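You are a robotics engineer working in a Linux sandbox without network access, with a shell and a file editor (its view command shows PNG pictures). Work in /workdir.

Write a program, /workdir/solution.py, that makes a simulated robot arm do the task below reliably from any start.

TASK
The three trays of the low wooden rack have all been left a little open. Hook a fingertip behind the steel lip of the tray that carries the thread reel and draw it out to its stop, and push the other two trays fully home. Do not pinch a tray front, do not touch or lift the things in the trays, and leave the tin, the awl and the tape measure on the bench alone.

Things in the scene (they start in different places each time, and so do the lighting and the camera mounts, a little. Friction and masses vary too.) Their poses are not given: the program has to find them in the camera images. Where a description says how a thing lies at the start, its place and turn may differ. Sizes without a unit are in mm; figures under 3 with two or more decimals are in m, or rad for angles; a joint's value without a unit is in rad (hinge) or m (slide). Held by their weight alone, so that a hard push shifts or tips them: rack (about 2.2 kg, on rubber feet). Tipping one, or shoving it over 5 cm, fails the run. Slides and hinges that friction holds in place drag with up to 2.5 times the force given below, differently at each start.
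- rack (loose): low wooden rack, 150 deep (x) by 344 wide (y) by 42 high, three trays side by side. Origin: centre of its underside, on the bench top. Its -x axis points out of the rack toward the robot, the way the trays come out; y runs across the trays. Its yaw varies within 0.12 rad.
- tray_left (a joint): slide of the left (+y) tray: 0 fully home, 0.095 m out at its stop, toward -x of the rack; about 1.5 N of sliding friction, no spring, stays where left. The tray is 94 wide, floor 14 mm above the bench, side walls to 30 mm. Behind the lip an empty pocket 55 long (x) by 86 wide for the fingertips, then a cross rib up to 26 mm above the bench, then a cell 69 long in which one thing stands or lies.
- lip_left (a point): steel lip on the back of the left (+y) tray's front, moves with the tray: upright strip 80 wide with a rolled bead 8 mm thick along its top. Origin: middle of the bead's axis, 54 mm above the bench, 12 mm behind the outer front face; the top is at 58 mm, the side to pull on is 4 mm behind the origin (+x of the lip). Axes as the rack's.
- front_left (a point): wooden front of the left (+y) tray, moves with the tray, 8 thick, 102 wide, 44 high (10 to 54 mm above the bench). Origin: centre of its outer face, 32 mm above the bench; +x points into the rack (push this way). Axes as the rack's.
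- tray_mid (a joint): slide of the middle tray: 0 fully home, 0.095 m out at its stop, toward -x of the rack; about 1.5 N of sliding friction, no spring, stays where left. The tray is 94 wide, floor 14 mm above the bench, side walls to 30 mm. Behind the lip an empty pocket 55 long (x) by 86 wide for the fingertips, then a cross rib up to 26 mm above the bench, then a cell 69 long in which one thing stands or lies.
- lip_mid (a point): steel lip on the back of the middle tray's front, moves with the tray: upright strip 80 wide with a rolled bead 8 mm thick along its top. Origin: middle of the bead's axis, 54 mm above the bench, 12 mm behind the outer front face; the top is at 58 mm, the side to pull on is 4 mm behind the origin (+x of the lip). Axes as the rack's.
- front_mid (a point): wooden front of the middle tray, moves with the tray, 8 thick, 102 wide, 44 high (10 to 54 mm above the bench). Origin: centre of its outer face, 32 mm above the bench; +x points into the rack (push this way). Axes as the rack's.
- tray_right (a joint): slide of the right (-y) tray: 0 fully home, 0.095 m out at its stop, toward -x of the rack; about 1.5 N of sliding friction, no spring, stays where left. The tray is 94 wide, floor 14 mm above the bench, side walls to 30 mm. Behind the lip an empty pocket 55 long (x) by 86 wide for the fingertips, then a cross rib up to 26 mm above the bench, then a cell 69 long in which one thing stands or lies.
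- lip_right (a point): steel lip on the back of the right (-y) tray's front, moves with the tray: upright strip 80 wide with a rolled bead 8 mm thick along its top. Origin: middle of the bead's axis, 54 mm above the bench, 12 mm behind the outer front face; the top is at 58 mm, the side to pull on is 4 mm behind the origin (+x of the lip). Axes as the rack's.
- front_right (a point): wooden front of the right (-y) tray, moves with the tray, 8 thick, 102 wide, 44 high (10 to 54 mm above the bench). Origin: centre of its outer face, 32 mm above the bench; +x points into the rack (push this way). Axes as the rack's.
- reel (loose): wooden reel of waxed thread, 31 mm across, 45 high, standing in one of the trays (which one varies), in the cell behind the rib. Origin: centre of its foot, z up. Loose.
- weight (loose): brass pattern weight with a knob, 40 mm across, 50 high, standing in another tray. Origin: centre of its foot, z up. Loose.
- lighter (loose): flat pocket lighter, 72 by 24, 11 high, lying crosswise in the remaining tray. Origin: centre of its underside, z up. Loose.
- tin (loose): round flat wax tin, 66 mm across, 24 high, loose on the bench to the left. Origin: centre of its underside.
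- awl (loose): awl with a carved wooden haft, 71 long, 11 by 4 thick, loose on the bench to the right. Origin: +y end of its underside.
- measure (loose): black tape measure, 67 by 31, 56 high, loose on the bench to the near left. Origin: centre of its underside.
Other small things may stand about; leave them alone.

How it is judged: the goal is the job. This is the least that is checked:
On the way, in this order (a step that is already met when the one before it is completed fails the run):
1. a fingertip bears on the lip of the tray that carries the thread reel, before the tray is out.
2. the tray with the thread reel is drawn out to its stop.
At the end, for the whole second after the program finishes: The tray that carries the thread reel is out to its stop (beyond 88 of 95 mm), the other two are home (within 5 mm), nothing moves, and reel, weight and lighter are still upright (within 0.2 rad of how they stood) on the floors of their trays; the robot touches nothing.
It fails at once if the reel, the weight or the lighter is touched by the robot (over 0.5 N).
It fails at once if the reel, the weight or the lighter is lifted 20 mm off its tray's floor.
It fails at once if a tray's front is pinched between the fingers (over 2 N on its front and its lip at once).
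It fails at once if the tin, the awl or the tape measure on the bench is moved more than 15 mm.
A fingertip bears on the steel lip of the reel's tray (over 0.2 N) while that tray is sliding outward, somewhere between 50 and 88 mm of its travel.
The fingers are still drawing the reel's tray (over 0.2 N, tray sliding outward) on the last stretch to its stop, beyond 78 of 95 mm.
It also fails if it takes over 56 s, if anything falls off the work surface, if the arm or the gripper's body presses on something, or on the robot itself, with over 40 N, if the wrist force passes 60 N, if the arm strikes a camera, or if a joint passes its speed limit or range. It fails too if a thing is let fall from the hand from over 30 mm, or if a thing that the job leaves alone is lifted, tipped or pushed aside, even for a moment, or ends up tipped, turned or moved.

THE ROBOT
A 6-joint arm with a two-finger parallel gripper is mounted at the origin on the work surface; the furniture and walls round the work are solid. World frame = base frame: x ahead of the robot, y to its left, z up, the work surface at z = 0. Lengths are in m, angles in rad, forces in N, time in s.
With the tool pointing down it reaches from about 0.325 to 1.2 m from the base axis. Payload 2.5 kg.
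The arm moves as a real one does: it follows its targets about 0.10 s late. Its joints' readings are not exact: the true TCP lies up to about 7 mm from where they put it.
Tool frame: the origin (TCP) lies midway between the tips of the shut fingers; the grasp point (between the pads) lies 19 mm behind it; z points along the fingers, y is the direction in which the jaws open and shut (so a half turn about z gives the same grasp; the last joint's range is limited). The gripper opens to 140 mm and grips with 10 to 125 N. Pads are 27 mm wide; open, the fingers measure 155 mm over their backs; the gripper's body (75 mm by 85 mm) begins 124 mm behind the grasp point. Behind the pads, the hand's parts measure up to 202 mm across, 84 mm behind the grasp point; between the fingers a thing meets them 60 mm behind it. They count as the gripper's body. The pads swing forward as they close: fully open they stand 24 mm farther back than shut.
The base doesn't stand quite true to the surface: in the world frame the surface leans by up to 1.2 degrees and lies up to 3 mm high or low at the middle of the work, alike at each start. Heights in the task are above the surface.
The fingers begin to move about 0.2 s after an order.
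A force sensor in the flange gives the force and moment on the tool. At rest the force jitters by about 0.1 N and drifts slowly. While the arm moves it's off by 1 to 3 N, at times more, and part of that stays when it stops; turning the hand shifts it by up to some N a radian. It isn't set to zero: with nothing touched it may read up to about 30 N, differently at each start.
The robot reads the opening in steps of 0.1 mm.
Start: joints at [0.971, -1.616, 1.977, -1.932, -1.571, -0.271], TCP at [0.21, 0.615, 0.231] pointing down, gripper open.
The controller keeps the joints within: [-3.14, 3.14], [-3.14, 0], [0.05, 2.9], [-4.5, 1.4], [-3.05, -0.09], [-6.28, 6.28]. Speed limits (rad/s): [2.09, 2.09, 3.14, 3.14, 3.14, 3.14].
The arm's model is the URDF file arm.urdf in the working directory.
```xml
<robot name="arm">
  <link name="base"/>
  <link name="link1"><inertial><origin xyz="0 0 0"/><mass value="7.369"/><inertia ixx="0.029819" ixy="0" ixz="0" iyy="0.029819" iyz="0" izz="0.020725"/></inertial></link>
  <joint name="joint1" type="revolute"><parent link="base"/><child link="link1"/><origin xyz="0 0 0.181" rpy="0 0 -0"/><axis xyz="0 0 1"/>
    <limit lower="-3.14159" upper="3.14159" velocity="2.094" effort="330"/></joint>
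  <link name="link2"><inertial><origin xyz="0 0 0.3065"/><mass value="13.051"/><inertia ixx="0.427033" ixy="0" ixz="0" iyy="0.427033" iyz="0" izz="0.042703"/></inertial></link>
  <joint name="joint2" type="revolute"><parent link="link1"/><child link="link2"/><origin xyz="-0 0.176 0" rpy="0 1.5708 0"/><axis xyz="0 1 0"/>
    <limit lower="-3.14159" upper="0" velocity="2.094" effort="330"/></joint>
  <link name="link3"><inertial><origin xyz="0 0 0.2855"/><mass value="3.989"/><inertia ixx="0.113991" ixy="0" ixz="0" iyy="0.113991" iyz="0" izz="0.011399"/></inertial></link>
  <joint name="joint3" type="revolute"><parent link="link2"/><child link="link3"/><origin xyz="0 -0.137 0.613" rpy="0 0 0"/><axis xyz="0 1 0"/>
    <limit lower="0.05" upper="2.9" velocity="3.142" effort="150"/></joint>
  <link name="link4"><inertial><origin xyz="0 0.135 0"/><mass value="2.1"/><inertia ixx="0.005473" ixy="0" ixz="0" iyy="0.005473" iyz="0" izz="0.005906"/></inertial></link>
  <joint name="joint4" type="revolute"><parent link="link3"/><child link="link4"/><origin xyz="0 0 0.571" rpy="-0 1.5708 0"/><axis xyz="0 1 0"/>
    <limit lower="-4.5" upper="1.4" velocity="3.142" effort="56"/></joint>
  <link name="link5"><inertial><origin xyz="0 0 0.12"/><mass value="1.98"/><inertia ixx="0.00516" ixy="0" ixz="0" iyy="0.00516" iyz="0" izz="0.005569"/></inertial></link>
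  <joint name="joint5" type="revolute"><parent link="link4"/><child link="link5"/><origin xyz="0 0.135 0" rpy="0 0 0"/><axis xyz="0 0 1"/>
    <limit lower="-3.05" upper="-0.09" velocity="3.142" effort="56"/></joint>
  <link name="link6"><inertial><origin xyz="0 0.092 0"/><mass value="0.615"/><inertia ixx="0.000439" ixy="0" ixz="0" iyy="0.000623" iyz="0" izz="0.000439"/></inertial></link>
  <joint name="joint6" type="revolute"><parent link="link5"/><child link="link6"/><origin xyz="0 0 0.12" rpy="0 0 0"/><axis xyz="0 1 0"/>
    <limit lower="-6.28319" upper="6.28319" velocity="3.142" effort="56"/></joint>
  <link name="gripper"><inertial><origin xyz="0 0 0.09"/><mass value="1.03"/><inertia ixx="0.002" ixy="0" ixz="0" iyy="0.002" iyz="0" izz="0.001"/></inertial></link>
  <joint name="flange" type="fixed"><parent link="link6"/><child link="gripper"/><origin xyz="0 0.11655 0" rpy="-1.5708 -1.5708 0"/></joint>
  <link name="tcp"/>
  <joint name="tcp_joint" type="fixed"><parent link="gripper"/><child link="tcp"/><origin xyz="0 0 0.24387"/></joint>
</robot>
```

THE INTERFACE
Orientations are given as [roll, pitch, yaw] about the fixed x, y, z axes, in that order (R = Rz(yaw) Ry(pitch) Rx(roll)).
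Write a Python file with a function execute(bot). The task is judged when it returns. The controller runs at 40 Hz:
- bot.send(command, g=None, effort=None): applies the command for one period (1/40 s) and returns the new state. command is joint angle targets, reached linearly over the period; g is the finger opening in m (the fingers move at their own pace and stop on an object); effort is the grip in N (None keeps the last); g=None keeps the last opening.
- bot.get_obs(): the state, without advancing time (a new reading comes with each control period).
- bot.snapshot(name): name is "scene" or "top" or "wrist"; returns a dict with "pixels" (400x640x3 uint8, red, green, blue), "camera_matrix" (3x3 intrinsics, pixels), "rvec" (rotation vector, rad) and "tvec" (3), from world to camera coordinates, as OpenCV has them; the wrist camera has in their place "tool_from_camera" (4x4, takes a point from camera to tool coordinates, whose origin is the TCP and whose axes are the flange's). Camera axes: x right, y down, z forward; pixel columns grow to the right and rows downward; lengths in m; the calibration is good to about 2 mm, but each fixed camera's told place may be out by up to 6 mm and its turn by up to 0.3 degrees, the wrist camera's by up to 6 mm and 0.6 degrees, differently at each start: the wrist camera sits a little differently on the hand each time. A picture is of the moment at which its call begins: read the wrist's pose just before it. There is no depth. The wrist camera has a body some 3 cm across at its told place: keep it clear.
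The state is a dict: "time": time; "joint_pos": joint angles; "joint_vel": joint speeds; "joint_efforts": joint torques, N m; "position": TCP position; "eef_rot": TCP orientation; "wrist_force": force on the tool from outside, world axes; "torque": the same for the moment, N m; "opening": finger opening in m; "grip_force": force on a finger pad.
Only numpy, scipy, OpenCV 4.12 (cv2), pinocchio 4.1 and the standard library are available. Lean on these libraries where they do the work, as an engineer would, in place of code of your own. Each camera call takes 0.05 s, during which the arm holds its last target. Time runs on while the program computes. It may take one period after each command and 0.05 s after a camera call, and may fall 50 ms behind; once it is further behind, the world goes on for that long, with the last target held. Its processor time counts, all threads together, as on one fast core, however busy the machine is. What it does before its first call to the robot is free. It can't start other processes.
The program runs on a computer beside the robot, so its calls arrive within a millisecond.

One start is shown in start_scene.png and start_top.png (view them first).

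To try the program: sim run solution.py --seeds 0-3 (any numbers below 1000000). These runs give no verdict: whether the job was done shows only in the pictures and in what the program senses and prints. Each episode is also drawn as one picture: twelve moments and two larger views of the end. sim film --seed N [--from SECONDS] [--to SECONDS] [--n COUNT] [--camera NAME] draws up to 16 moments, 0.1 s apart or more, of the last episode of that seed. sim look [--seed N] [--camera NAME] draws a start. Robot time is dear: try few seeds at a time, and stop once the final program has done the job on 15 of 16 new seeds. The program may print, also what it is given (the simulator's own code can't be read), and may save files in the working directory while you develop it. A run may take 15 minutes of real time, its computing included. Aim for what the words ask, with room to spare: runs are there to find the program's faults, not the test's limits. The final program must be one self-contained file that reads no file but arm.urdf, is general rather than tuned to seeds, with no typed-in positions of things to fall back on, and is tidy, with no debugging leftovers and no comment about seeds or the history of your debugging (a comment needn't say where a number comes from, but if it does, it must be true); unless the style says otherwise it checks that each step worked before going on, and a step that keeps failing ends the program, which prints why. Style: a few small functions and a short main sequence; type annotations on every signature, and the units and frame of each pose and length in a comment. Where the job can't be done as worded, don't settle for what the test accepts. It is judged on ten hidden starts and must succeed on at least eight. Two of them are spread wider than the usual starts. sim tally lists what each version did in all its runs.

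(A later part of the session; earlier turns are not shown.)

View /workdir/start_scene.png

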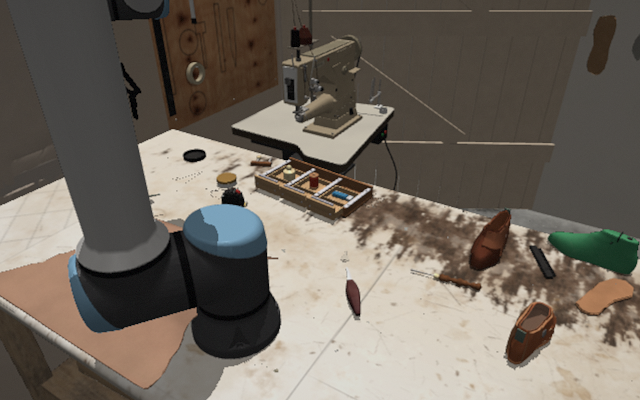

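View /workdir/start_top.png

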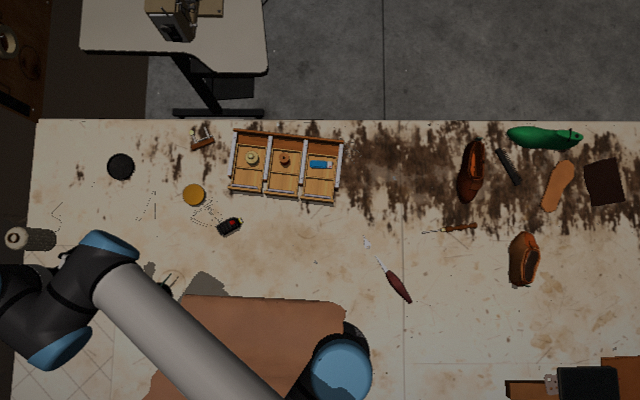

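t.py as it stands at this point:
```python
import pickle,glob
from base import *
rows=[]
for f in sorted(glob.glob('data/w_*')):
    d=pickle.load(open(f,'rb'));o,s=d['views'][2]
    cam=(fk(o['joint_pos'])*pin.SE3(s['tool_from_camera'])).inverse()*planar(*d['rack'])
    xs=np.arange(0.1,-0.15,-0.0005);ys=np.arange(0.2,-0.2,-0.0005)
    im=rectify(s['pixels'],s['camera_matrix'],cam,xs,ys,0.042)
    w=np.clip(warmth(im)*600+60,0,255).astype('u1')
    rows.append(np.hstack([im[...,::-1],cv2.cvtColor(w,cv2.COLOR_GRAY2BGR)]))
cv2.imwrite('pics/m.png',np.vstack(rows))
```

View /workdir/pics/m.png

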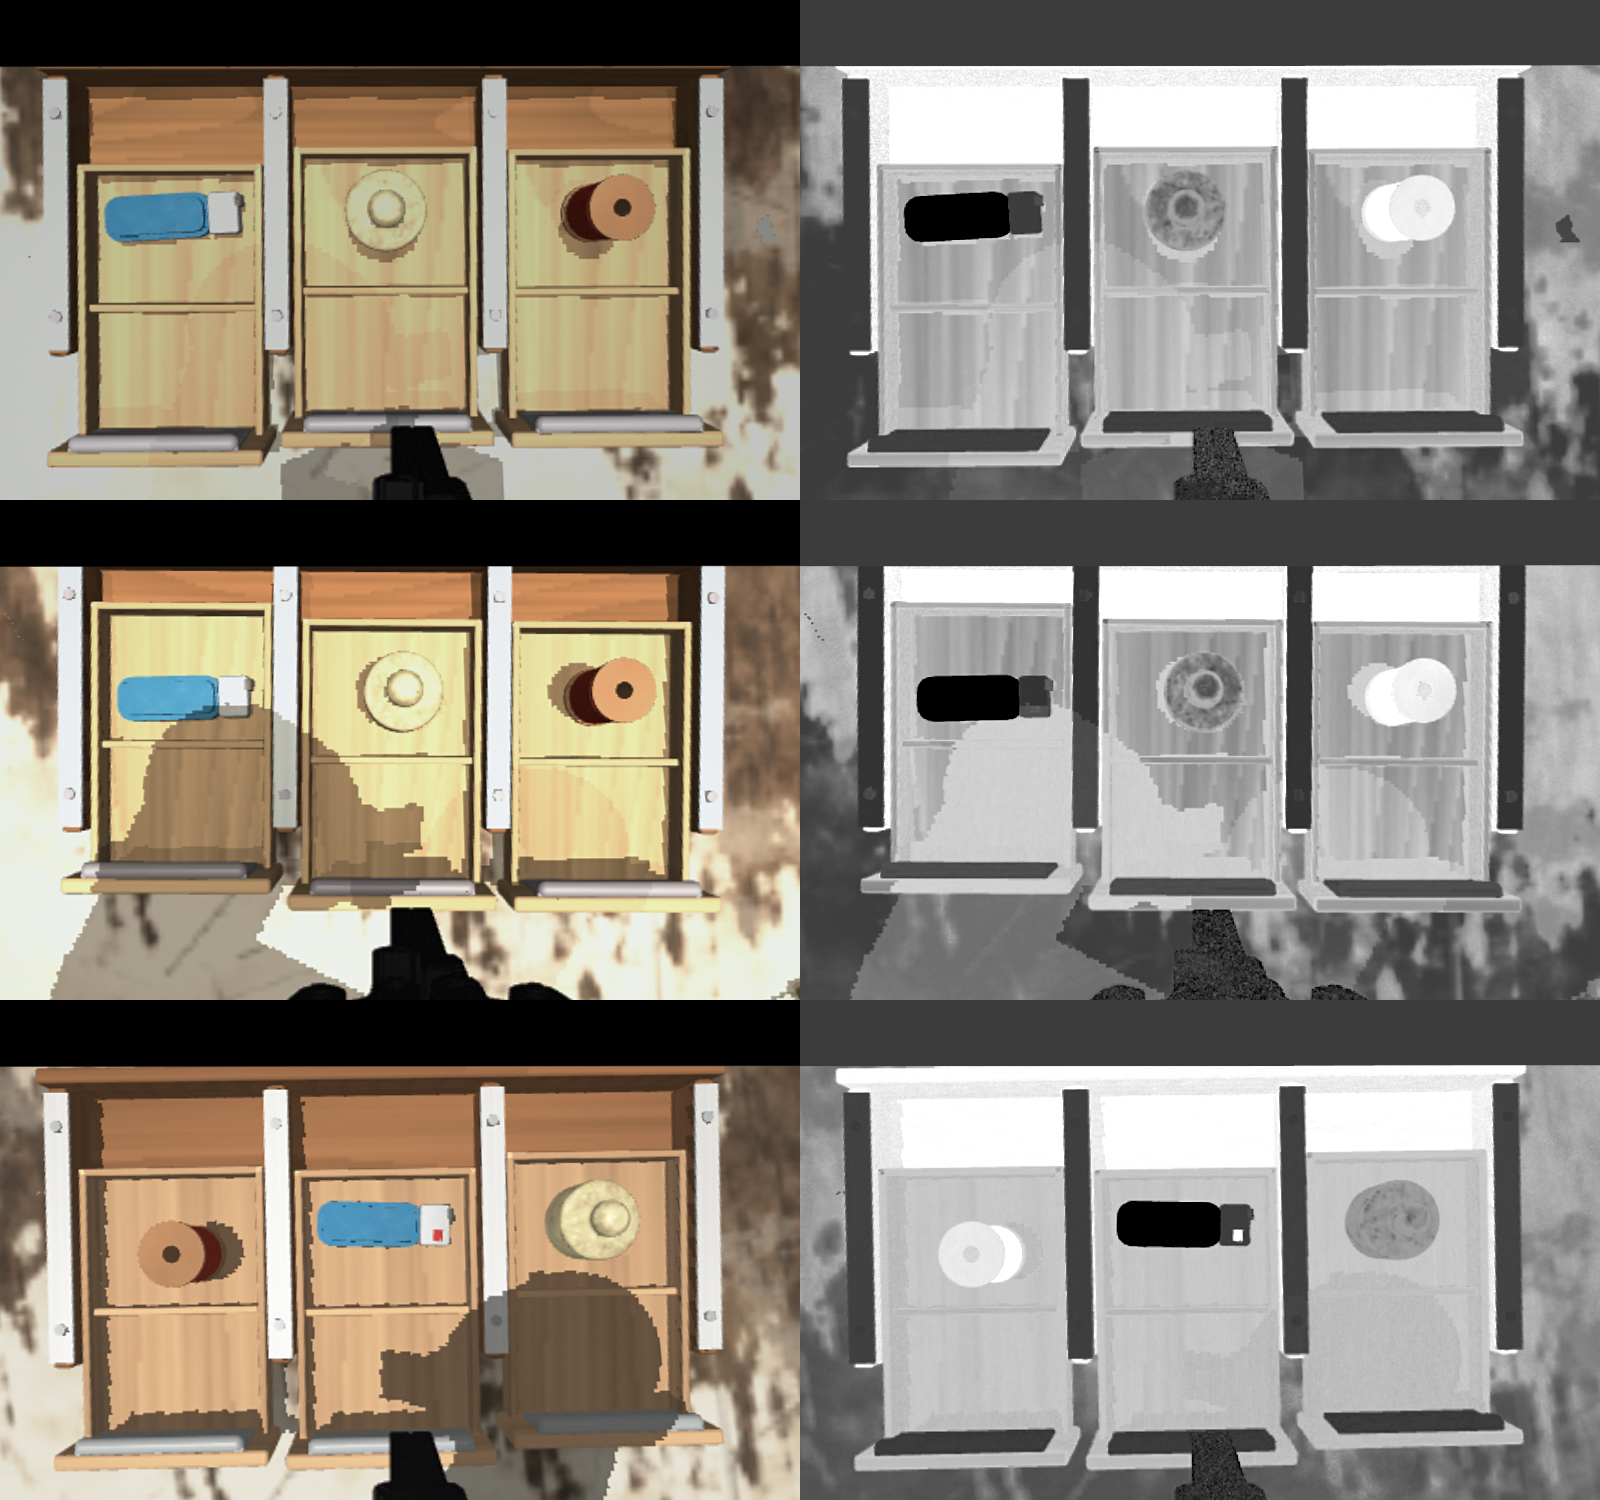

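```bash
cd /workdir; cat > solution.py <<'E'
"""Push two trays of the rack home and draw out the one with the thread reel.

The fingers stay shut and serve as one blunt hook, so nothing can be pinched.
Units: m, rad, N, s. Poses are pin.SE3 in the world (base) frame unless noted.
Rack frame: origin under the rack's centre, +x into the rack, +y left, +z up.
"""
from typing import Any, NamedTuple

import cv2
import numpy as np
import pinocchio as pin
from scipy.ndimage import map_coordinates
from scipy.optimize import minimize

# The rack (m, rack frame).
PITCH = 0.110                    # from one tray, or one steel rail, to the next
TRAY_Y = {"left": PITCH, "middle": 0.0, "right": -PITCH}
RACK_HALF_X, RACK_HALF_Y = 0.075, 0.172
RAIL_Z = 0.037                   # top of the four rails beside the trays
RAIL_HALF_WIDTH = 0.0063
RAIL_END_X = 0.065               # where the rails meet the back wall
FRONT_HOME_X = -0.083            # outer face of a tray that is home
BEAD_HOME_X = FRONT_HOME_X + 0.012
BEAD_Z, BEAD_RADIUS = 0.054, 0.004
FULL_TRAVEL = 0.095
TRAVEL_TOLERANCE = 0.004

# The hand (m, rack frame).
FINGER_HALF_X = 0.0135           # from the TCP to the edge of the pads
WORK_Z = 0.036                   # fingertips between a tray's floor and its bead
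CLEAR_Z = 0.100                  # fingertips above all that stands in the rack
FRONT_GAP = 0.018                # room between fingers and front on the way down
LIP_GAP = 0.012                  # room between fingers and bead on the way down
STOP_WINDOW = 0.014              # a stop is felt for this far about its seen place

SLIDE_SPEED, CREEP_SPEED = 0.040, 0.008   # m/s
SLIDE_ACCEL = 0.10               # m/s^2
STOP_FORCE = 8.0                 # N, above a tray's drag
MIN_THREAD_AREA = 80e-6          # m^2
DT = 1 / 40                      # s, control period
LAST_START = 45.0                # s, latest time at which to begin a stroke
TRIES = 3

MODEL = pin.buildModelFromUrdf("arm.urdf")
DATA = MODEL.createData()
TCP = MODEL.getFrameId("tcp")


class StepFailed(Exception):
    """A step did not work; the message says why."""


class View(NamedTuple):
    rgb: np.ndarray              # float32, 0 to 255
    intrinsics: np.ndarray       # 3x3, pixels
    camera_from_world: pin.SE3


class Survey(NamedTuple):
    rack: pin.SE3                # rack frame in the world
    travel: dict[str, float]     # m that each tray stands out from home


# ---------------------------------------------------------------- geometry

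def level_pose(x: float, y: float, z: float, yaw: float) -> pin.SE3:
    """Upright frame at x, y, z (m), turned by yaw (rad), in its parent frame."""
    return pin.SE3(pin.rpy.rpyToMatrix(0.0, 0.0, yaw), np.array([x, y, z]))


def hand_pose(x: float, y: float, z: float, lean: float = 0.0) -> pin.SE3:
    """TCP at x, y, z (m, rack frame), fingers down, or `lean` rad toward -x."""
    return pin.SE3(pin.rpy.rpyToMatrix(np.pi, lean, 0.0), np.array([x, y, z]))


def grid(xs: Any, ys: Any, z: float) -> np.ndarray:
    """Points (m) of a level grid, of shape (len(xs), len(ys), 3)."""
    x, y = np.meshgrid(xs, ys, indexing="ij")
    return np.stack([x, y, np.full_like(x, z)], axis=-1)


def tcp_pose(q: np.ndarray) -> pin.SE3:
    """World pose of the TCP at joint angles q (rad)."""
    pin.framesForwardKinematics(MODEL, DATA, q)
    return DATA.oMf[TCP].copy()


def joint_angles(goal: pin.SE3, q: np.ndarray) -> np.ndarray:
    """Joint angles (rad) near q that put the TCP at the world pose `goal`."""
    for _ in range(20):
        error = pin.log6(tcp_pose(q).actInv(goal)).vector
        in_range = np.all((q > MODEL.lowerPositionLimit) & (q < MODEL.upperPositionLimit))
        if in_range and np.linalg.norm(error) < 1e-6:
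            return q
        q = q + np.linalg.solve(pin.computeFrameJacobian(MODEL, DATA, q, TCP), error)
    raise StepFailed(f"the arm cannot reach {goal.translation.round(3)}")


# ------------------------------------------------------------------ motion

class Arm:
    """Straight moves of the shut fingers."""

    def __init__(self, bot: Any) -> None:
        self.bot = bot
        self.target = np.array(bot.get_obs()["joint_pos"])   # rad, last sent

    def step(self, pose: pin.SE3) -> np.ndarray:
        """Aim at a world pose for one period; return the wrist force (N, world)."""
        self.target = joint_angles(pose, self.target)
        return np.array(self.bot.send(self.target, 0.0, 20.0)["wrist_force"])

    def settle(self) -> np.ndarray:
        """Let the arm come to rest; return the wrist force there (N, world)."""
        pose = tcp_pose(self.target)
        return np.mean([self.step(pose) for _ in range(12)][-4:], axis=0)

    def move(self, goal: pin.SE3, guarded: bool = False) -> None:
        """Go to a world pose. A guarded move is slow, and turns back at a touch."""
        start = tcp_pose(self.target)
        shift = goal.translation - start.translation
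        turn = pin.log3(start.rotation.T @ goal.rotation)
        speed = 0.07 if guarded else 0.30                    # m/s
        duration = 0.35 + max(np.linalg.norm(shift) / speed, np.linalg.norm(turn) / 0.8)
        rest = self.settle() if guarded else None
        for t in np.linspace(0, 1, int(duration / DT) + 1)[1:]:
            s = t * t * (3 - 2 * t)
            force = self.step(pin.SE3(start.rotation @ pin.exp3(s * turn),
                                      start.translation + s * shift))
            if guarded and np.linalg.norm(force - rest) > STOP_FORCE:
                self.move(start)
                raise StepFailed("the fingers met something on the way down")

    def slide_to_stop(self, direction: np.ndarray, expected: float) -> float | None:
        """Slide along a world unit vector to a stop about `expected` m away.

        Return how far the TCP went (m), or None if no stop was felt.
        """
        rest = self.settle()
        start = tcp_pose(self.target)
        distance = speed = 0.0
        while distance < expected + STOP_WINDOW:
            room = max(expected - STOP_WINDOW - distance, 0.0)
            speed = min(speed + SLIDE_ACCEL * DT, SLIDE_SPEED,
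                        np.sqrt(CREEP_SPEED ** 2 + 2 * SLIDE_ACCEL * room))
            distance += speed * DT
            force = self.step(pin.SE3(start.rotation, start.translation + distance * direction))
            if (rest - force) @ direction > STOP_FORCE:
                return float((self.bot.get_obs()["position"] - start.translation) @ direction)
        return None

    def shift(self, offset: np.ndarray) -> None:
        """Move by an offset (m, world axes) without turning."""
        self.move(pin.SE3(np.eye(3), offset) * tcp_pose(self.target))


# ------------------------------------------------------------------ vision

def top_view(bot: Any) -> View:
    """Picture from the fixed overhead camera."""
    shot = bot.snapshot("top")
    camera = pin.SE3(cv2.Rodrigues(np.array(shot["rvec"]))[0], np.array(shot["tvec"]))
    return View(shot["pixels"].astype(np.float32), shot["camera_matrix"], camera)


def wrist_view(arm: Arm, pose: pin.SE3) -> View:
    """Picture from the wrist camera with the TCP at rest at a world pose."""
    arm.move(pose)
    arm.settle()
    tool = tcp_pose(np.array(arm.bot.get_obs()["joint_pos"]))
    shot = arm.bot.snapshot("wrist")
    camera = (tool * pin.SE3(np.array(shot["tool_from_camera"]))).inverse()
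    return View(shot["pixels"].astype(np.float32), shot["camera_matrix"], camera)


def sample(image: np.ndarray, view: View, frame: pin.SE3, points: np.ndarray) -> np.ndarray:
    """Values of a one-channel image of the view at points (m) given in `frame`."""
    camera = view.camera_from_world * frame
    u, v, w = np.moveaxis(
        (points @ camera.rotation.T + camera.translation) @ view.intrinsics.T, -1, 0)
    return map_coordinates(image, [v / w, u / w], order=1)


def woodiness(view: View, full: float) -> np.ndarray:
    """0 on steel, 1 where red exceeds blue by the share `full`; alike in shadow."""
    red, blue = view.rgb[..., 0], view.rgb[..., 2]
    return np.clip((red - blue) / (red + blue + 20) / full, 0, 1)


def rack_template(yaw: float, cell: float) -> np.ndarray:
    """Filter for steel rails set in wood, turned by yaw (rad), `cell` m a pixel."""
    points = grid(np.arange(-45, 46) * cell, np.arange(-70, 71) * cell, 0.0)
    x, y, _ = np.moveaxis(points @ pin.rpy.rpyToMatrix(0.0, 0.0, yaw), -1, 0)
    inside = (np.abs(x) < RACK_HALF_X) & (np.abs(y) < RACK_HALF_Y)
    from_rail = np.abs(y % PITCH - PITCH / 2)
    rails = inside & (from_rail < 0.005) & (x < RAIL_END_X)
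    back = inside & (from_rail < 0.005) & (x > RAIL_END_X)
    trays = inside & (from_rail > 0.010) & (from_rail < 0.030)
    return 0.7 * trays / trays.sum() + 0.3 * back / back.sum() - rails / rails.sum()


def find_rack(view: View, frame: pin.SE3, span: tuple[float, float, float]) -> pin.SE3:
    """Rough world pose of the rack, lying within +-span (x m, y m, yaw rad) of `frame`."""
    cell = 0.003
    points = grid(np.arange(-span[0], span[0], cell), np.arange(-span[1], span[1], cell), RAIL_Z)
    plan = sample(woodiness(view, 0.35), view, frame, points)
    yaws = np.arange(-span[2], span[2] + 0.01, 0.02)
    scores = np.array([cv2.filter2D(plan, -1, rack_template(yaw, cell)) for yaw in yaws])
    if scores.max() < 0.35:
        raise StepFailed("the rack is not to be seen")
    k, i, j = np.unravel_index(scores.argmax(), scores.shape)
    return frame * level_pose(points[i, j, 0], points[i, j, 1], 0.0, yaws[k])


def rail_outline(grow: float) -> tuple[np.ndarray, np.ndarray]:
    """Points (m, rack frame) `grow` m outside the rails' tray sides and far ends."""
    half_gap = PITCH / 2 - RAIL_HALF_WIDTH - grow
    sides = [y + sign * half_gap for y in TRAY_Y.values() for sign in (-1, 1)]
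    ends = np.add.outer(np.arange(-1.5, 2) * PITCH, [-0.003, 0.0, 0.003]).ravel()
    return (grid(np.linspace(-0.06, 0.055, 30), sides, RAIL_Z),
            grid([RAIL_END_X + grow], ends, RAIL_Z))


def fit_rack(view: View, rough: pin.SE3) -> pin.SE3:
    """World pose of the rack, height included, fitted to the rails' edges."""
    wood = cv2.GaussianBlur(woodiness(view, 0.15), (0, 0), 1.2)
    edges = list(zip(rail_outline(0.0015), rail_outline(-0.0015)))

    def misfit(change: np.ndarray) -> float:
        rack = rough * level_pose(*change)
        return float(np.mean([np.mean(sample(wood, view, rack, inner) - sample(wood, view, rack, outer))
                              for outer, inner in edges]))

    simplex = np.vstack([np.zeros(4), np.diag([0.003, 0.002, 0.006, 0.015])])
    fit = minimize(misfit, np.zeros(4), method="Nelder-Mead",
                   options={"initial_simplex": simplex, "xatol": 1e-4, "fatol": 1e-3})
    if fit.fun > -0.45:
        raise StepFailed("the rack's rails do not match the wrist picture")
    return rough * level_pose(*fit.x)


def tray_travel(view: View, rack: pin.SE3, tray: str) -> float:
    """How far a tray is out (m), from where its steel bead meets its wooden front."""
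    travels = np.arange(-0.010, FULL_TRAVEL + 0.010, 0.00025)
    edge = grid(BEAD_HOME_X - BEAD_RADIUS - travels,
                TRAY_Y[tray] + np.linspace(-0.028, 0.028, 25), BEAD_Z)
    wood = woodiness(view, 0.15)

    def band(near: float, far: float) -> np.ndarray:
        points = np.array([edge + [x, 0, 0] for x in np.linspace(near, far, 6)])
        return sample(wood, view, rack, points).mean(axis=(0, 2))

    front, bead, pocket = band(-0.0004, -0.005), band(0.0004, 0.005), band(0.025, 0.045)
    scores = pocket * (front - bead)
    if scores.max() < 0.4:
        raise StepFailed(f"the lip of the {tray} tray is not to be seen")
    return float(travels[scores.argmax()])


def survey(arm: Arm, rack: pin.SE3) -> Survey:
    """Measure the rack and its trays from above, the fingers hiding no lip."""
    view = wrist_view(arm, rack * hand_pose(-0.105, -0.045, 0.25))
    rack = fit_rack(view, find_rack(view, rack, (0.15, 0.33, 0.06)))
    return Survey(rack, {tray: tray_travel(view, rack, tray) for tray in TRAY_Y})


def find_reel(arm: Arm, rack: pin.SE3) -> str:
    """Name the reel's tray, looking aslant to see the red thread under the reel's top."""
    view = wrist_view(arm, rack * hand_pose(0.0, -0.01, 0.17, lean=0.35))
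    red, green = view.rgb[..., 0], view.rgb[..., 1]
    thread = ((red - green) / (red + green + 20) > 0.33).astype(np.float32)
    cell = grid(np.arange(-0.060, 0.060, 0.001), np.arange(-0.045, 0.045, 0.001), 0.030)
    area = {tray: sample(thread, view, rack, cell + [0, y, 0]).sum() * 1e-6   # m^2
            for tray, y in TRAY_Y.items()}
    _, second, best = sorted(area, key=area.get)
    if area[best] < max(MIN_THREAD_AREA, 2 * area[second]):
        raise StepFailed("no tray clearly shows the reel's thread")
    return best


# -------------------------------------------------------------------- task

def stroke(arm: Arm, rack: pin.SE3, tray: str, start_x: float, stop_x: float) -> float:
    """Lower the TCP at start_x, slide the tray to a stop near stop_x, and lift off.

    Return the felt stop's x less stop_x. All in m, rack frame.
    """
    sign = np.sign(stop_x - start_x)
    direction = sign * rack.rotation[:, 0]
    arm.move(rack * hand_pose(start_x, TRAY_Y[tray], CLEAR_Z))
    arm.move(rack * hand_pose(start_x, TRAY_Y[tray], WORK_Z), guarded=True)
    distance = arm.slide_to_stop(direction, abs(stop_x - start_x))
    arm.shift(-0.008 * direction)
    arm.shift(np.array([0.0, 0.0, CLEAR_Z - WORK_Z]))
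    if distance is None:
        raise StepFailed(f"no stop was felt for the {tray} tray")
    return start_x + sign * distance - stop_x


class Job:
    """The steps of the task and what has been learnt about the rack so far."""

    def __init__(self, arm: Arm, seen: Survey) -> None:
        self.arm = arm
        self.seen = seen
        self.offsets: list[float] = []   # m along rack x: felt place less seen place

    def move_tray(self, tray: str, start_x: float, stop_x: float, goal: float) -> None:
        """Stroke from start_x to stop_x (m, rack frame); see that the travel is `goal` m."""
        offset = float(np.mean(self.offsets)) if self.offsets else 0.0
        try:
            miss = stroke(self.arm, self.seen.rack, tray, start_x + offset, stop_x + offset)
        finally:
            self.seen = survey(self.arm, self.seen.rack)
        report = f"the {tray} tray stands {1000 * self.seen.travel[tray]:.1f} mm out"
        if abs(self.seen.travel[tray] - goal) > TRAVEL_TOLERANCE:
            raise StepFailed(report)
        self.offsets.append(offset + miss)
        print(report)

    def push_home(self, tray: str) -> None:
        """Push on the outer face of the tray's front."""
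        home_x = FRONT_HOME_X - FINGER_HALF_X
        self.move_tray(tray, home_x - self.seen.travel[tray] - FRONT_GAP, home_x, 0.0)

    def draw_out(self, tray: str) -> None:
        """Hook the fingertips into the pocket behind the tray's lip and pull."""
        home_x = BEAD_HOME_X + BEAD_RADIUS + FINGER_HALF_X
        self.move_tray(tray, home_x - self.seen.travel[tray] + LIP_GAP,
                       home_x - FULL_TRAVEL, FULL_TRAVEL)


def attempt(bot: Any, step: Callable[..., Any], *args: Any) -> Any:
    """Run a step until it works, at most TRIES times and while there is time."""
    for _ in range(TRIES):
        if bot.get_obs()["time"] > LAST_START:
            raise StepFailed(f"no time is left for {step.__name__}")
        try:
            return step(*args)
        except StepFailed as failure:
            print(f"{step.__name__} failed: {failure}")
    raise StepFailed(f"{step.__name__} failed {TRIES} times")


def execute(bot: Any) -> None:
    """Find the reel's tray, push the others home, then draw it out."""
    arm = Arm(bot)
    workspace = level_pose(0.65, 0.0, 0.0, 0.0)   # middle of the area searched
    try:
        rough = find_rack(top_view(bot), workspace, (0.40, 0.70, 0.30))
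        job = Job(arm, attempt(bot, survey, arm, rough))
        reel_tray = attempt(bot, find_reel, arm, job.seen.rack)
        print(f"the reel is in the {reel_tray} tray")
        for tray in TRAY_Y:
            if tray != reel_tray:
                attempt(bot, job.push_home, tray)
        attempt(bot, job.draw_out, reel_tray)
        print("done")
    except StepFailed as failure:
        print(f"stopped: {failure}")
E
sed -i 's/^from typing import Any, NamedTuple/from typing import Any, Callable, NamedTuple/' solution.py
cat > t.py <<'E'
import pickle,glob,time
import solution as S
from solution import *
_m=S.minimize
def m(*a,**k):
    r=_m(*a,**k);print('  fit',round(r.fun,3),r.nfev,r.x.round(4),end=' ');return r
S.minimize=m
for f in sorted(glob.glob('data/w_*')):
    d=pickle.load(open(f,'rb'));print(f)
    for o,s in d['views'][:2]:
        v=View(s['pixels'].astype('f4'),s['camera_matrix'],(tcp_pose(o['joint_pos'])*pin.SE3(s['tool_from_camera'])).inverse())
        x,y,yaw=d['rack'];t=time.process_time()
        r=fit_rack(v,find_rack(v,level_pose(x,y,0,yaw),(0.15,0.33,0.06)))
        print(r.translation.round(4),pin.rpy.matrixToRpy(r.rotation)[2].round(4),end=' ')
        for k in TRAY_Y:
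            try: print(round(tray_travel(v,r,k),4),end=' ')
            except StepFailed: print('x',end=' ')
        print(time.process_time()-t)
E
python3 t.py
```

```text
data/w_0.548_0.032.pkl
  fit -0.672 93 [-0.0009 -0.0014  0.0022  0.0053] [0.5442 0.0397 0.0022] -0.0147 0.0418 0.0335 0.034 0.0729076420000001
  fit -0.785 79 [-0.0005  0.0014  0.0022  0.0022] [0.5446 0.0394 0.0022] -0.0178 x 0.0338 0.0338 0.06377618800000007
data/w_0.551_-0.055.pkl
  fit -0.656 106 [-0.0027  0.001  -0.0045 -0.0059] [ 0.5574 -0.0512 -0.0045] -0.0459 0.0195 0.0273 0.027 0.054874224000000194
  fit -0.769 116 [-0.0025  0.001  -0.0046 -0.0059] [ 0.5576 -0.0512 -0.0046] -0.0459 x 0.0278 0.028 0.06835969500000005
data/w_0.572_-0.025.pkl
  fit -0.634 98 [-0.0019 -0.001  -0.0006 -0.001 ] [ 0.5651 -0.0161 -0.0006] -0.101 0.0385 0.0403 0.032 0.05458176399999992
  fit -0.754 94 [-0.0014  0.0014 -0.0007 -0.0029] [ 0.5655 -0.0168 -0.0007] -0.1029 x 0.0408 0.0323 0.055121474999999975
```

```bash
cd /workdir; cat > wrap.txt <<'E'


import pickle
_execute=execute
class Rec:
    def __init__(s,b): s.b=b; s.log=[]; s.shots=[]; s.slides=[]
    def get_obs(s): return s.b.get_obs()
    def send(s,q,*a):
        o=s.b.send(q,*a); s.log.append(np.r_[o['time'],o['position'],o['wrist_force'],q]); return o
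    def snapshot(s,n):
        o=s.b.get_obs(); p=s.b.snapshot(n); s.shots.append((n,o,p)); return p
_survey=survey
def survey(arm,rack):
    r=_survey(arm,rack); print('  t=%.1f'%arm.bot.get_obs()['time'],(r.rack.translation*1000).round(1),pin.rpy.matrixToRpy(r.rack.rotation)[2].round(4),[round(v*1000,1) for v in r.travel.values()]); return r
_slide=Arm.slide_to_stop
def _sl(self,d,e):
    i=len(self.bot.log); r=_slide(self,d,e); self.bot.slides.append((i,len(self.bot.log),d,e)); print('  felt-expected',None if r is None else round((r-e)*1000,1)); return r
Arm.slide_to_stop=_sl
def execute(bot):
    r=Rec(bot); _execute(r)
    f='data/r_%d.pkl'%(int(r.shots[0][2]['tvec'][0]*1e7)%100000); print(f)
    pickle.dump(dict(log=np.array(r.log),shots=r.shots,slides=r.slides),open(f,'wb'))
E
cat solution.py wrap.txt > dbg.py; sim run dbg.py --seeds 0; python3 -c "import matplotlib"
```

```text
seed 0: ran (49.8 s, 0.15 s of it while the program computed)
  peaks (forces smoothed over 0.04 s; joint_speed as a share of its limit): {'wrist_N': 21.83, 'joint_speed': 0.47}
  printed:
      t=3.3 [565.  -15.7   1. ] -0.1036 [37.8, 39.5, 31.3]
    the reel is in the left tray
      felt-expected 5.1
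      t=13.2 [565.1 -15.6   0.6] -0.1035 [38.0, -0.2, 31.8]
    the middle tray stands -0.2 mm out
      felt-expected -0.6
      t=21.1 [565.1 -15.6   0.7] -0.1035 [37.8, -0.2, -1.2]
    the right tray stands -1.2 mm out
      felt-expected None
      t=31.6 [554.3 -11.4   0.6] -0.0817 [95.8, -0.7, -1.5]
    draw_out failed: no stop was felt for the left tray
      felt-expected None
      t=40.0 [543.7  -7.3   0.7] -0.0581 [95.8, -0.5, -1.0]
    draw_out failed: no stop was felt for the left tray
      felt-expected None
      t=48.5 [ 5.327e+02 -3.400e+00  4.000e-01] -0.0372 [95.8, -0.7, -1.5]
    draw_out failed: no stop was felt for the left tray
    stopped: draw_out failed 3 times
    data/r_9373.pkl
seed 0 drawn, picture: /workdir/pics/film_5_0.png
1 run
Traceback (most recent call last):
  File "<string>", line 1, in <module>
    import matplotlib
ModuleNotFoundError: No module named 'matplotlib'
```

```bash
cd /workdir; cat > plot.py <<'E'
import pickle,sys,cv2,numpy as np
rows=[]
for f in sys.argv[1:]:
    d=pickle.load(open(f,'rb'));L=d['log'];row=[]
    for i,j,dr,e in d['slides'][:3]:
        im=np.full((330,640,3),255,'u1');s=L[i-55:j+45];F=s[:,4:7]-L[i+8:i+12,4:7].mean(0)
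        Y=lambda v:(230-v*12)
        for v in range(-8,20,2): cv2.line(im,(0,Y(v)),(640,Y(v)),(220,)*3 if v else (0,0,0));cv2.putText(im,str(v),(0,Y(v)),0,.35,(0,0,0))
        t=np.arange(len(s))*2+20
        for k in (67,55+j-i): cv2.line(im,(k*2+20,0),(k*2+20,330),(150,)*3)
        side=np.cross([0,0,1],dr)
        for v,c in ((F@side,(0,180,0)),(F[:,2],(255,0,0)),(np.gradient(s[:,1:4]@dr)*40*100,(0,180,220)),(-F@dr,(0,0,255))):
            cv2.polylines(im,[np.c_[t,Y(v)].astype('i4')],False,c)
        row.append(im)
    while len(row)<3: row.append(row[0]*0)
    rows.append(np.hstack(row))
cv2.imwrite('pics/m.png',np.vstack(rows))
E
python3 plot.py data/r_9373.pkl; python3 - <<'E'
import pickle,numpy as np
from solution import *
np.set_printoptions(precision=1,suppress=True,linewidth=200)
d=pickle.load(open('data/r_9373.pkl','rb'));L=d['log']
for (i,j,dr,e),n in zip(d['slides'][:3],(20,20,90)):
    F=-(L[:,4:7]-L[i+8:i+12,4:7].mean(0))@dr
    print(F[j-n:j+15]);print(((L[j-n:j+15,1:4]-L[i+11,1:4])@dr-e)*1000)
E
```

View /workdir/pics/m.png

View /workdir/pics/film_5_0.png

```text
[ 4.   3.2  3.6  3.1  3.4  3.   3.6  4.1  4.   3.8  3.8  3.9  4.   3.5  3.9  3.5  3.4  3.1  5.4  9.7 13.8 16.4 17.2 13.9  9.5  2.9 -0.6 -0.2  0.7  0.1  0.3  0.3 -0.3 -0.4 -0.9]
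[ 1.4  1.6  1.8  2.   2.2  2.4  2.6  2.8  3.   3.2  3.4  3.6  3.8  4.   4.2  4.4  4.6  4.8  5.   5.1  5.2  5.2  5.2  5.2  5.1  5.   4.8  4.4  3.8  3.1  2.4  1.6  0.9  0.2 -0.4]
[ 4.   3.4  3.9  3.7  3.8  3.7  4.1  4.4  4.1  3.9  3.9  4.7  4.4  4.3  4.3  4.2  3.9  3.8  7.6 10.7 13.8 16.9 17.3 15.1 10.4  4.5 -0.5 -0.  -0.3  1.   0.6  0.1  0.5  0.5  1.4]
[-4.2 -4.  -3.8 -3.6 -3.4 -3.2 -3.  -2.8 -2.6 -2.4 -2.2 -2.  -1.8 -1.6 -1.4 -1.2 -1.  -0.8 -0.6 -0.6 -0.5 -0.4 -0.4 -0.5 -0.6 -0.7 -0.9 -1.3 -1.9 -2.5 -3.3 -4.  -4.7 -5.4 -6. ]
[ 3.4  3.2  3.9  3.8  4.1  4.6  4.1  4.4  4.1  3.6  3.7  4.4  4.5  4.6  4.7  4.3  4.3  4.5  4.4  4.1  3.4  4.   3.9  5.8  5.5  5.8  5.9  5.9  6.   6.3  5.9  6.1  5.9  5.9  5.8  5.4  5.9  6.1  5.8
  6.   5.3  5.8  6.4  6.1  6.3  6.7  6.5  6.7  6.2  6.2  6.1  6.4  6.1  6.4  6.7  6.9  7.2  6.9  6.7  6.6  6.8  6.8  6.8  6.9  7.8  7.2  7.1  7.9  7.2  7.1  6.9  6.5  6.5  6.8  5.7  6.4  5.9  6.3
  6.5  6.7  6.4  7.1  6.6  6.2  7.1  6.5  6.7  6.8  6.6  6.6  6.1  6.   6.3  6.   3.4  0.4 -0.5 -0.3 -0.3 -0.2  0.5 -0.6 -0.8 -0.9 -0.9]
[-4.6 -4.4 -4.2 -4.  -3.8 -3.6 -3.4 -3.2 -3.  -2.8 -2.6 -2.4 -2.2 -2.  -1.8 -1.6 -1.4 -1.2 -1.  -0.8 -0.6 -0.4 -0.2 -0.   0.1  0.3  0.5  0.6  0.8  1.   1.2  1.4  1.6  1.8  2.   2.2  2.4  2.6  2.8
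  3.   3.2  3.4  3.6  3.8  4.   4.2  4.4  4.6  4.8  5.   5.2  5.4  5.6  5.8  6.   6.2  6.4  6.6  6.8  7.   7.2  7.4  7.6  7.8  8.   8.2  8.4  8.6  8.8  9.   9.2  9.4  9.6  9.8 10.  10.2 10.4 10.6
 10.8 11.  11.2 11.4 11.6 11.8 12.  12.2 12.4 12.6 12.8 13.  13.2 13.4 13.5 13.5 13.4 13.2 12.9 12.5 11.9 11.2 10.4  9.7  8.9  8.3  7.7]
```

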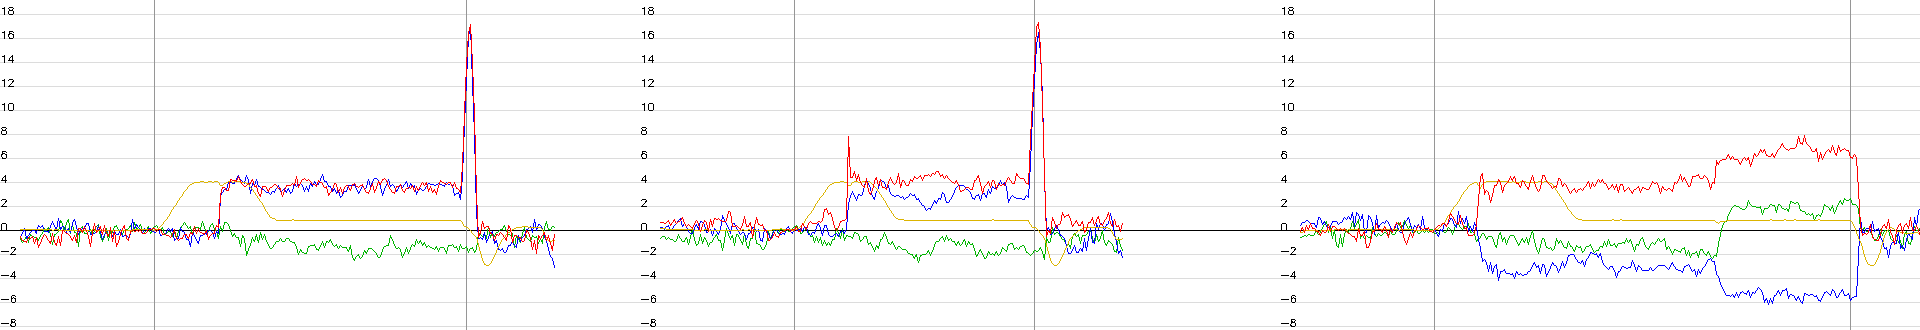

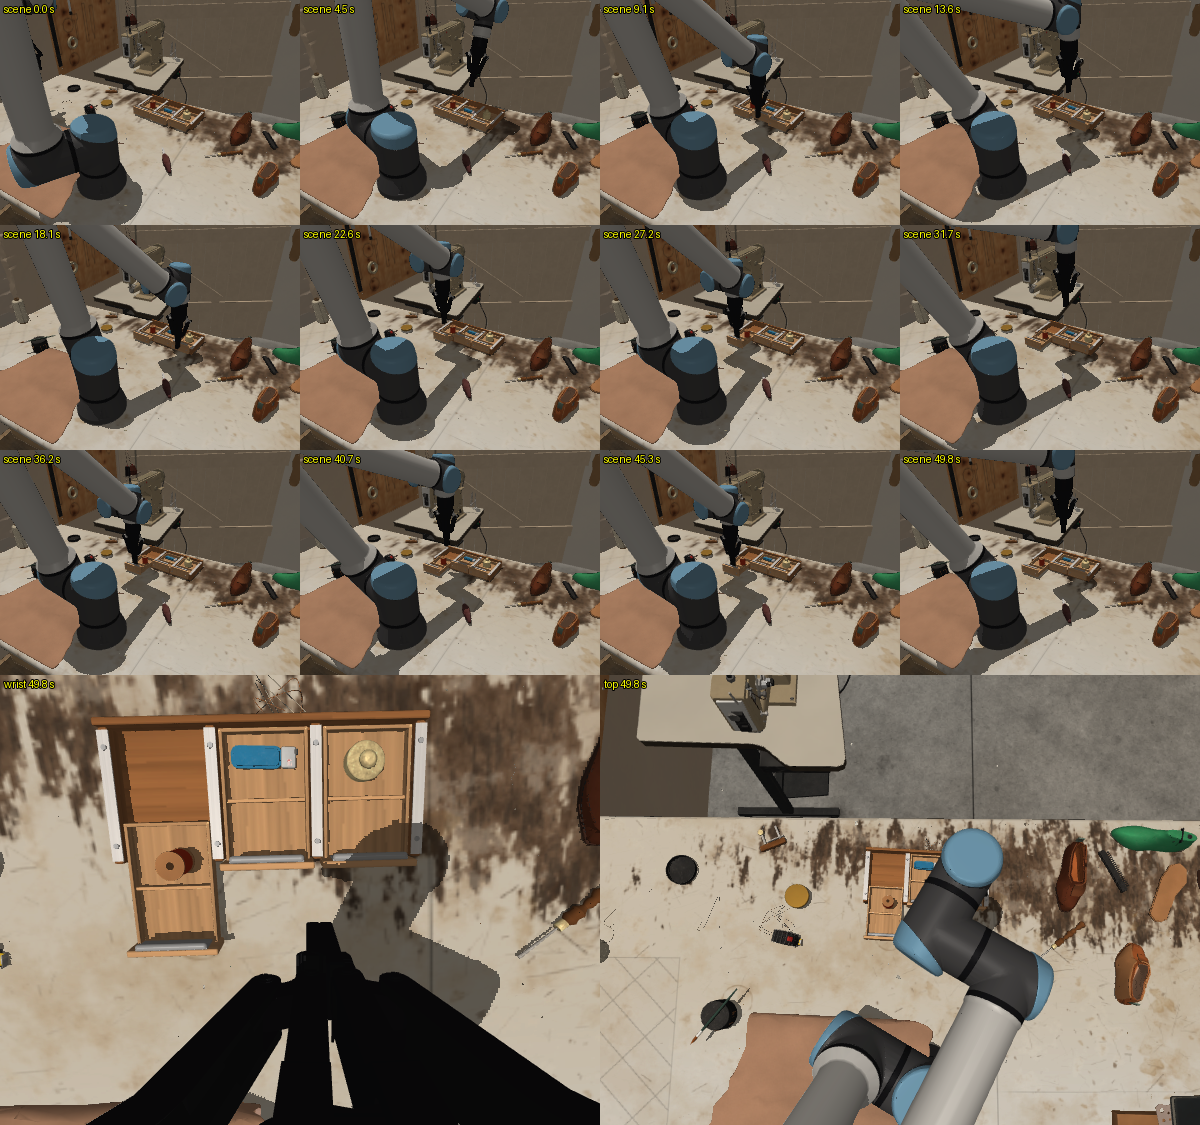

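```bash
cd /workdir; python3 - <<'E'
s=open('solution.py').read()
def between(a,b,new):
    global s
    i=s.index(a); j=s.index(b,i) if b else len(s); s=s[:i]+new+s[j:]
s=s.replace("TRAVEL_TOLERANCE = 0.004","TRAVEL_TOLERANCE = 0.003")
between("# The hand (m","MODEL =",'''# The hand (m, rack frame).
FINGER_HALF_X = 0.0135           # from the TCP to the edge of the pads
WORK_Z = 0.038                   # fingertips between a tray's floor and its bead
CLEAR_Z = 0.076                  # fingertips above the beads
FRONT_GAP = 0.018                # room between fingers and front on the way down
LIP_GAP = 0.012                  # room between fingers and bead on the way down
SEEN_MARGIN = 0.014              # doubt about a stop's place from the camera alone
FELT_MARGIN = 0.004              # the same once another stop has been felt

# A stroke sinks more steeply than the bench can lean, so that the pads' friction
# presses the rack onto its feet rather than lifting it.
STROKE_SLOPE = 0.05              # rad
SLIDE_SPEED, LOWER_SPEED, CREEP_SPEED = 0.030, 0.018, 0.005   # m/s
SLIDE_ACCEL = 0.10               # m/s^2
STOP_FORCE = 7.5                 # N, more than a tray's drag
JAM_FORCE = 14.0                 # N, more than the knock of meeting a tray
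MIN_THREAD_AREA = 80e-6          # m^2
DT = 1 / 40                      # s, control period
LAST_START = 44.0                # s, latest time at which to begin a stroke
TRIES = 3

''')
between("    def move(self","    def shift(",'''    def move(self, goal: pin.SE3) -> None:
        """Go through free space to a world pose, at about 0.3 m/s and 0.8 rad/s."""
        start = tcp_pose(self.target)
        shift = goal.translation - start.translation
        turn = pin.log3(start.rotation.T @ goal.rotation)
        duration = 0.35 + max(np.linalg.norm(shift) / 0.3, np.linalg.norm(turn) / 0.8)
        for t in np.linspace(0, 1, int(duration / DT) + 1)[1:]:
            s = t * t * (3 - 2 * t)
            self.step(pin.SE3(start.rotation @ pin.exp3(s * turn), start.translation + s * shift))

    def probe(self, direction: np.ndarray, length: float, brisk: float,
              slow_speed: float) -> float | None:
        """Go `length` m along a world unit vector, at slow_speed m/s after `brisk` m.

        Return how far the TCP got (m) if something stopped it, else None.
        """
        rest = self.settle()
        start = tcp_pose(self.target)
        distance = speed = 0.0
        while distance < length:
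            room = max(brisk - distance, 0.0)
            speed = min(speed + SLIDE_ACCEL * DT, SLIDE_SPEED,
                        np.sqrt(slow_speed ** 2 + 2 * SLIDE_ACCEL * room))
            distance += speed * DT
            force = self.step(pin.SE3(start.rotation, start.translation + distance * direction))
            if (rest - force) @ direction > (JAM_FORCE if room else STOP_FORCE):
                return float((self.bot.get_obs()["position"] - start.translation) @ direction)
        return None

''')
between("    def misfit","    simplex",'''    def misfit(change: np.ndarray) -> float:
        """Minus the edges' contrast, the rack moved by x, y, z (m) and yaw (rad)."""
        rack = rough * level_pose(*change)
        return np.mean([np.mean(sample(wood, view, rack, inner) - sample(wood, view, rack, outer))
                        for outer, inner in edges])

''')
between("def survey(","    red, green",'''def read_trays(view: View, rack: pin.SE3) -> Survey:
    """Measure the rack, which lies near the world pose `rack`, and its trays."""
    rack = fit_rack(view, find_rack(view, rack, (0.15, 0.33, 0.06)))
    return Survey(rack, {tray: tray_travel(view, rack, tray) for tray in TRAY_Y})


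def read_reel(view: View, rack: pin.SE3) -> str:
    """Name the tray that shows the reel's red thread; `rack` is a world pose."""
''')
between("# -------------------------------------------------------------------- task",None,'''def look(arm: Arm, rack: pin.SE3, hand: pin.SE3, read: Callable[[View, pin.SE3], Any]) -> Any:
    """Read a wrist picture taken from `hand` (rack frame); try higher up if unclear."""
    for rise in 0.02 * np.arange(TRIES):
        try:
            return read(wrist_view(arm, rack * level_pose(0.0, 0.0, rise, 0.0) * hand), rack)
        except StepFailed as failure:
            print(failure)
    raise StepFailed(f"{TRIES} wrist pictures in a row were unclear")


def survey(arm: Arm, rack: pin.SE3) -> Survey:
    """Look down on the rack (world pose), the fingers showing between two lips."""
    return look(arm, rack, hand_pose(-0.105, -0.045, 0.25), read_trays)


def find_reel(arm: Arm, rack: pin.SE3) -> str:
    """Look aslant at the rack (world pose), to see the thread under the reel's top."""
    return look(arm, rack, hand_pose(0.0, -0.01, 0.17, lean=0.35), read_reel)


# -------------------------------------------------------------------- task

def stroke_ends(travel: float, goal: float) -> np.ndarray:
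    """First and last x of the TCP (m, rack frame) to take a tray from `travel` to `goal` m."""
    if goal < travel:            # push on the front
        home_x, gap = FRONT_HOME_X - FINGER_HALF_X, -FRONT_GAP
    else:                        # hook behind the lip
        home_x, gap = BEAD_HOME_X + BEAD_RADIUS + FINGER_HALF_X, LIP_GAP
    return np.array([home_x - travel + gap, home_x - goal])


def stroke(arm: Arm, rack: pin.SE3, y: float, ends: np.ndarray, margin: float) -> float | None:
    """Lower the fingers, slide a tray until its stop is felt, let go and lift off.

    Return how far along x the stop lay from ends[1], or None if it was not felt
    within `margin` of there. All in m, rack frame; `rack` is a world pose.
    """
    length, sign = abs(ends[1] - ends[0]), np.sign(ends[1] - ends[0])
    ahead, up = sign * rack.rotation[:, 0], rack.rotation[:, 2]
    above = rack * hand_pose(ends[0], y, CLEAR_Z)
    arm.move(above)
    if arm.probe(-up, CLEAR_Z - WORK_Z, 0.0, LOWER_SPEED) is not None:
        print("the fingers met something on the way down")
        arm.move(above)
        return None
    direction = np.cos(STROKE_SLOPE) * ahead - np.sin(STROKE_SLOPE) * up
    reached = arm.probe(direction, length + margin, length - margin, CREEP_SPEED)
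    arm.shift(-0.008 * ahead)
    arm.shift((CLEAR_Z - WORK_Z + STROKE_SLOPE * length) * up)
    if reached is None or abs(reached - length) > margin:
        return None
    return float(sign * (reached - length))


def move_tray(arm: Arm, seen: Survey, offset: float | None, tray: str,
              goal: float) -> tuple[Survey, float | None]:
    """Stroke a tray until it is seen `goal` m out; return the new survey and offset.

    `offset` is where the fingers feel the rack less where the camera sees it
    (m, along the rack's x), or None before the first touch.
    """
    for _ in range(TRIES):
        if arm.bot.get_obs()["time"] > LAST_START:
            raise StepFailed(f"no time is left to move the {tray} tray")
        shift, margin = (0.0, SEEN_MARGIN) if offset is None else (offset, FELT_MARGIN)
        ends = stroke_ends(seen.travel[tray], goal) + shift
        miss = stroke(arm, seen.rack, TRAY_Y[tray], ends, margin)
        seen = survey(arm, seen.rack)
        print(f"the {tray} tray stands {1000 * seen.travel[tray]:.1f} mm out")
        if abs(seen.travel[tray] - goal) < TRAVEL_TOLERANCE:
            return seen, offset if miss is None else shift + miss
        offset = None
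    raise StepFailed(f"the {tray} tray did not reach its stop in {TRIES} strokes")


def execute(bot: Any) -> None:
    """Find the reel's tray, push the other two home, then draw it out."""
    arm = Arm(bot)
    workspace = level_pose(0.65, 0.0, 0.0, 0.0)   # world pose, middle of the area searched
    try:
        seen = survey(arm, find_rack(top_view(bot), workspace, (0.40, 0.70, 0.30)))
        reel_tray = find_reel(arm, seen.rack)
        print(f"the reel is in the {reel_tray} tray")
        goals = [(tray, 0.0) for tray in TRAY_Y if tray != reel_tray] + [(reel_tray, FULL_TRAVEL)]
        offset = None
        for tray, goal in goals:
            seen, offset = move_tray(arm, seen, offset, tray, goal)
        for tray, goal in goals:
            if abs(seen.travel[tray] - goal) >= TRAVEL_TOLERANCE:
                seen, offset = move_tray(arm, seen, offset, tray, goal)
        print("done")
    except StepFailed as failure:
        print(f"stopped: {failure}")
''')
# the direction depends on the goal alone; a reading past a stop counts as at the stop
s=s.replace("    if goal < travel:            # push on the front","    if goal == 0.0:              # push on the front")
s=s.replace("    return float(travels[scores.argmax()])","    return float(np.clip(travels[scores.argmax()], 0.0, FULL_TRAVEL))")
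open('solution.py','w').write(s)

w=open('wrap.txt').read()
i=w.index("_slide=");j=w.index("def execute")
w=w[:i]+'''_slide=Arm.probe
def _sl(self,d,l,b,v):
    i=len(self.bot.log); r=_slide(self,d,l,b,v)
    if d[2]>-.5:
        e=(l+b)/2; self.bot.slides.append((i,len(self.bot.log),d,e)); print('  felt-expected',None if r is None else round((r-e)*1000,1))
    return r
Arm.probe=_sl
'''+w[j:]
open('wrap.txt','w').write(w)
E
cat solution.py wrap.txt > dbg.py; sim run dbg.py --seeds 0-2 | tee out.txt; python3 plot.py $(grep -o 'data/r_.*pkl' out.txt)
```

View /workdir/pics/m.png

```text
seed 0: ran (35.45 s, 0.17 s of it while the program computed)
  peaks (forces smoothed over 0.04 s; joint_speed as a share of its limit): {'wrist_N': 14.34, 'joint_speed': 0.47}
  printed:
      t=3.3 [565.  -15.7   1. ] -0.1035 [37.8, 39.5, 31.3]
    the reel is in the left tray
      felt-expected 5.1
      t=15.9 [565.1 -15.7   0.7] -0.1035 [37.8, 0.0, 31.8]
    the middle tray stands 0.0 mm out
      felt-expected -0.6
      t=24.4 [565.2 -15.6   0.7] -0.1036 [37.8, 0.0, 0.0]
    the right tray stands 0.0 mm out
      felt-expected -0.1
      t=34.1 [565.2 -15.7   0.7] -0.1036 [95.0, 0.0, 0.0]
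    the left tray stands 95.0 mm out
    done
    data/r_9373.pkl
seed 1: ran (7.31 s, 0.16 s of it while the program computed)
  peaks (forces smoothed over 0.04 s; joint_speed as a share of its limit): {'wrist_N': 2.43, 'joint_speed': 0.45}
  printed:
      t=3.4 [594.7  -4.1  -0. ] 0.12 [25.5, 27.8, 37.0]
    no tray clearly shows the reel's thread
    no tray clearly shows the reel's thread
    no tray clearly shows the reel's thread
    stopped: 3 wrist pictures in a row were unclear
    data/r_34086.pkl
seed 2: ran (36.26 s, 0.16 s of it while the program computed)
  peaks (forces smoothed over 0.04 s; joint_speed as a share of its limit): {'wrist_N': 16.45, 'joint_speed': 0.55}
  printed:
      t=3.6 [ 530.2 -132.8   -3.5] -0.0909 [32.5, 35.0, 22.3]
    the reel is in the right tray
      felt-expected 4.9
      t=16.3 [ 530.3 -132.8   -3.6] -0.0903 [0.0, 35.5, 22.3]
    the left tray stands 0.0 mm out
      felt-expected -0.0
      t=25.0 [ 530.1 -132.8   -3.6] -0.0918 [0.0, 0.0, 21.8]
    the middle tray stands 0.0 mm out
      felt-expected 0.4
      t=35.0 [ 530.2 -132.7   -3.5] -0.0911 [0.0, 0.0, 95.0]
    the right tray stands 95.0 mm out
    done
    data/r_37955.pkl
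seed 0 drawn, picture: /workdir/pics/film_8_0.png
seed 1 drawn, picture: /workdir/pics/film_8_1.png
seed 2 drawn, picture: /workdir/pics/film_8_2.png
3 run
Traceback (most recent call last):
  File "/workdir/plot.py", line 15, in <module>
    while len(row)<3: row.append(row[0]*0)
                                 ~~~^^^
IndexError: list index out of range
```

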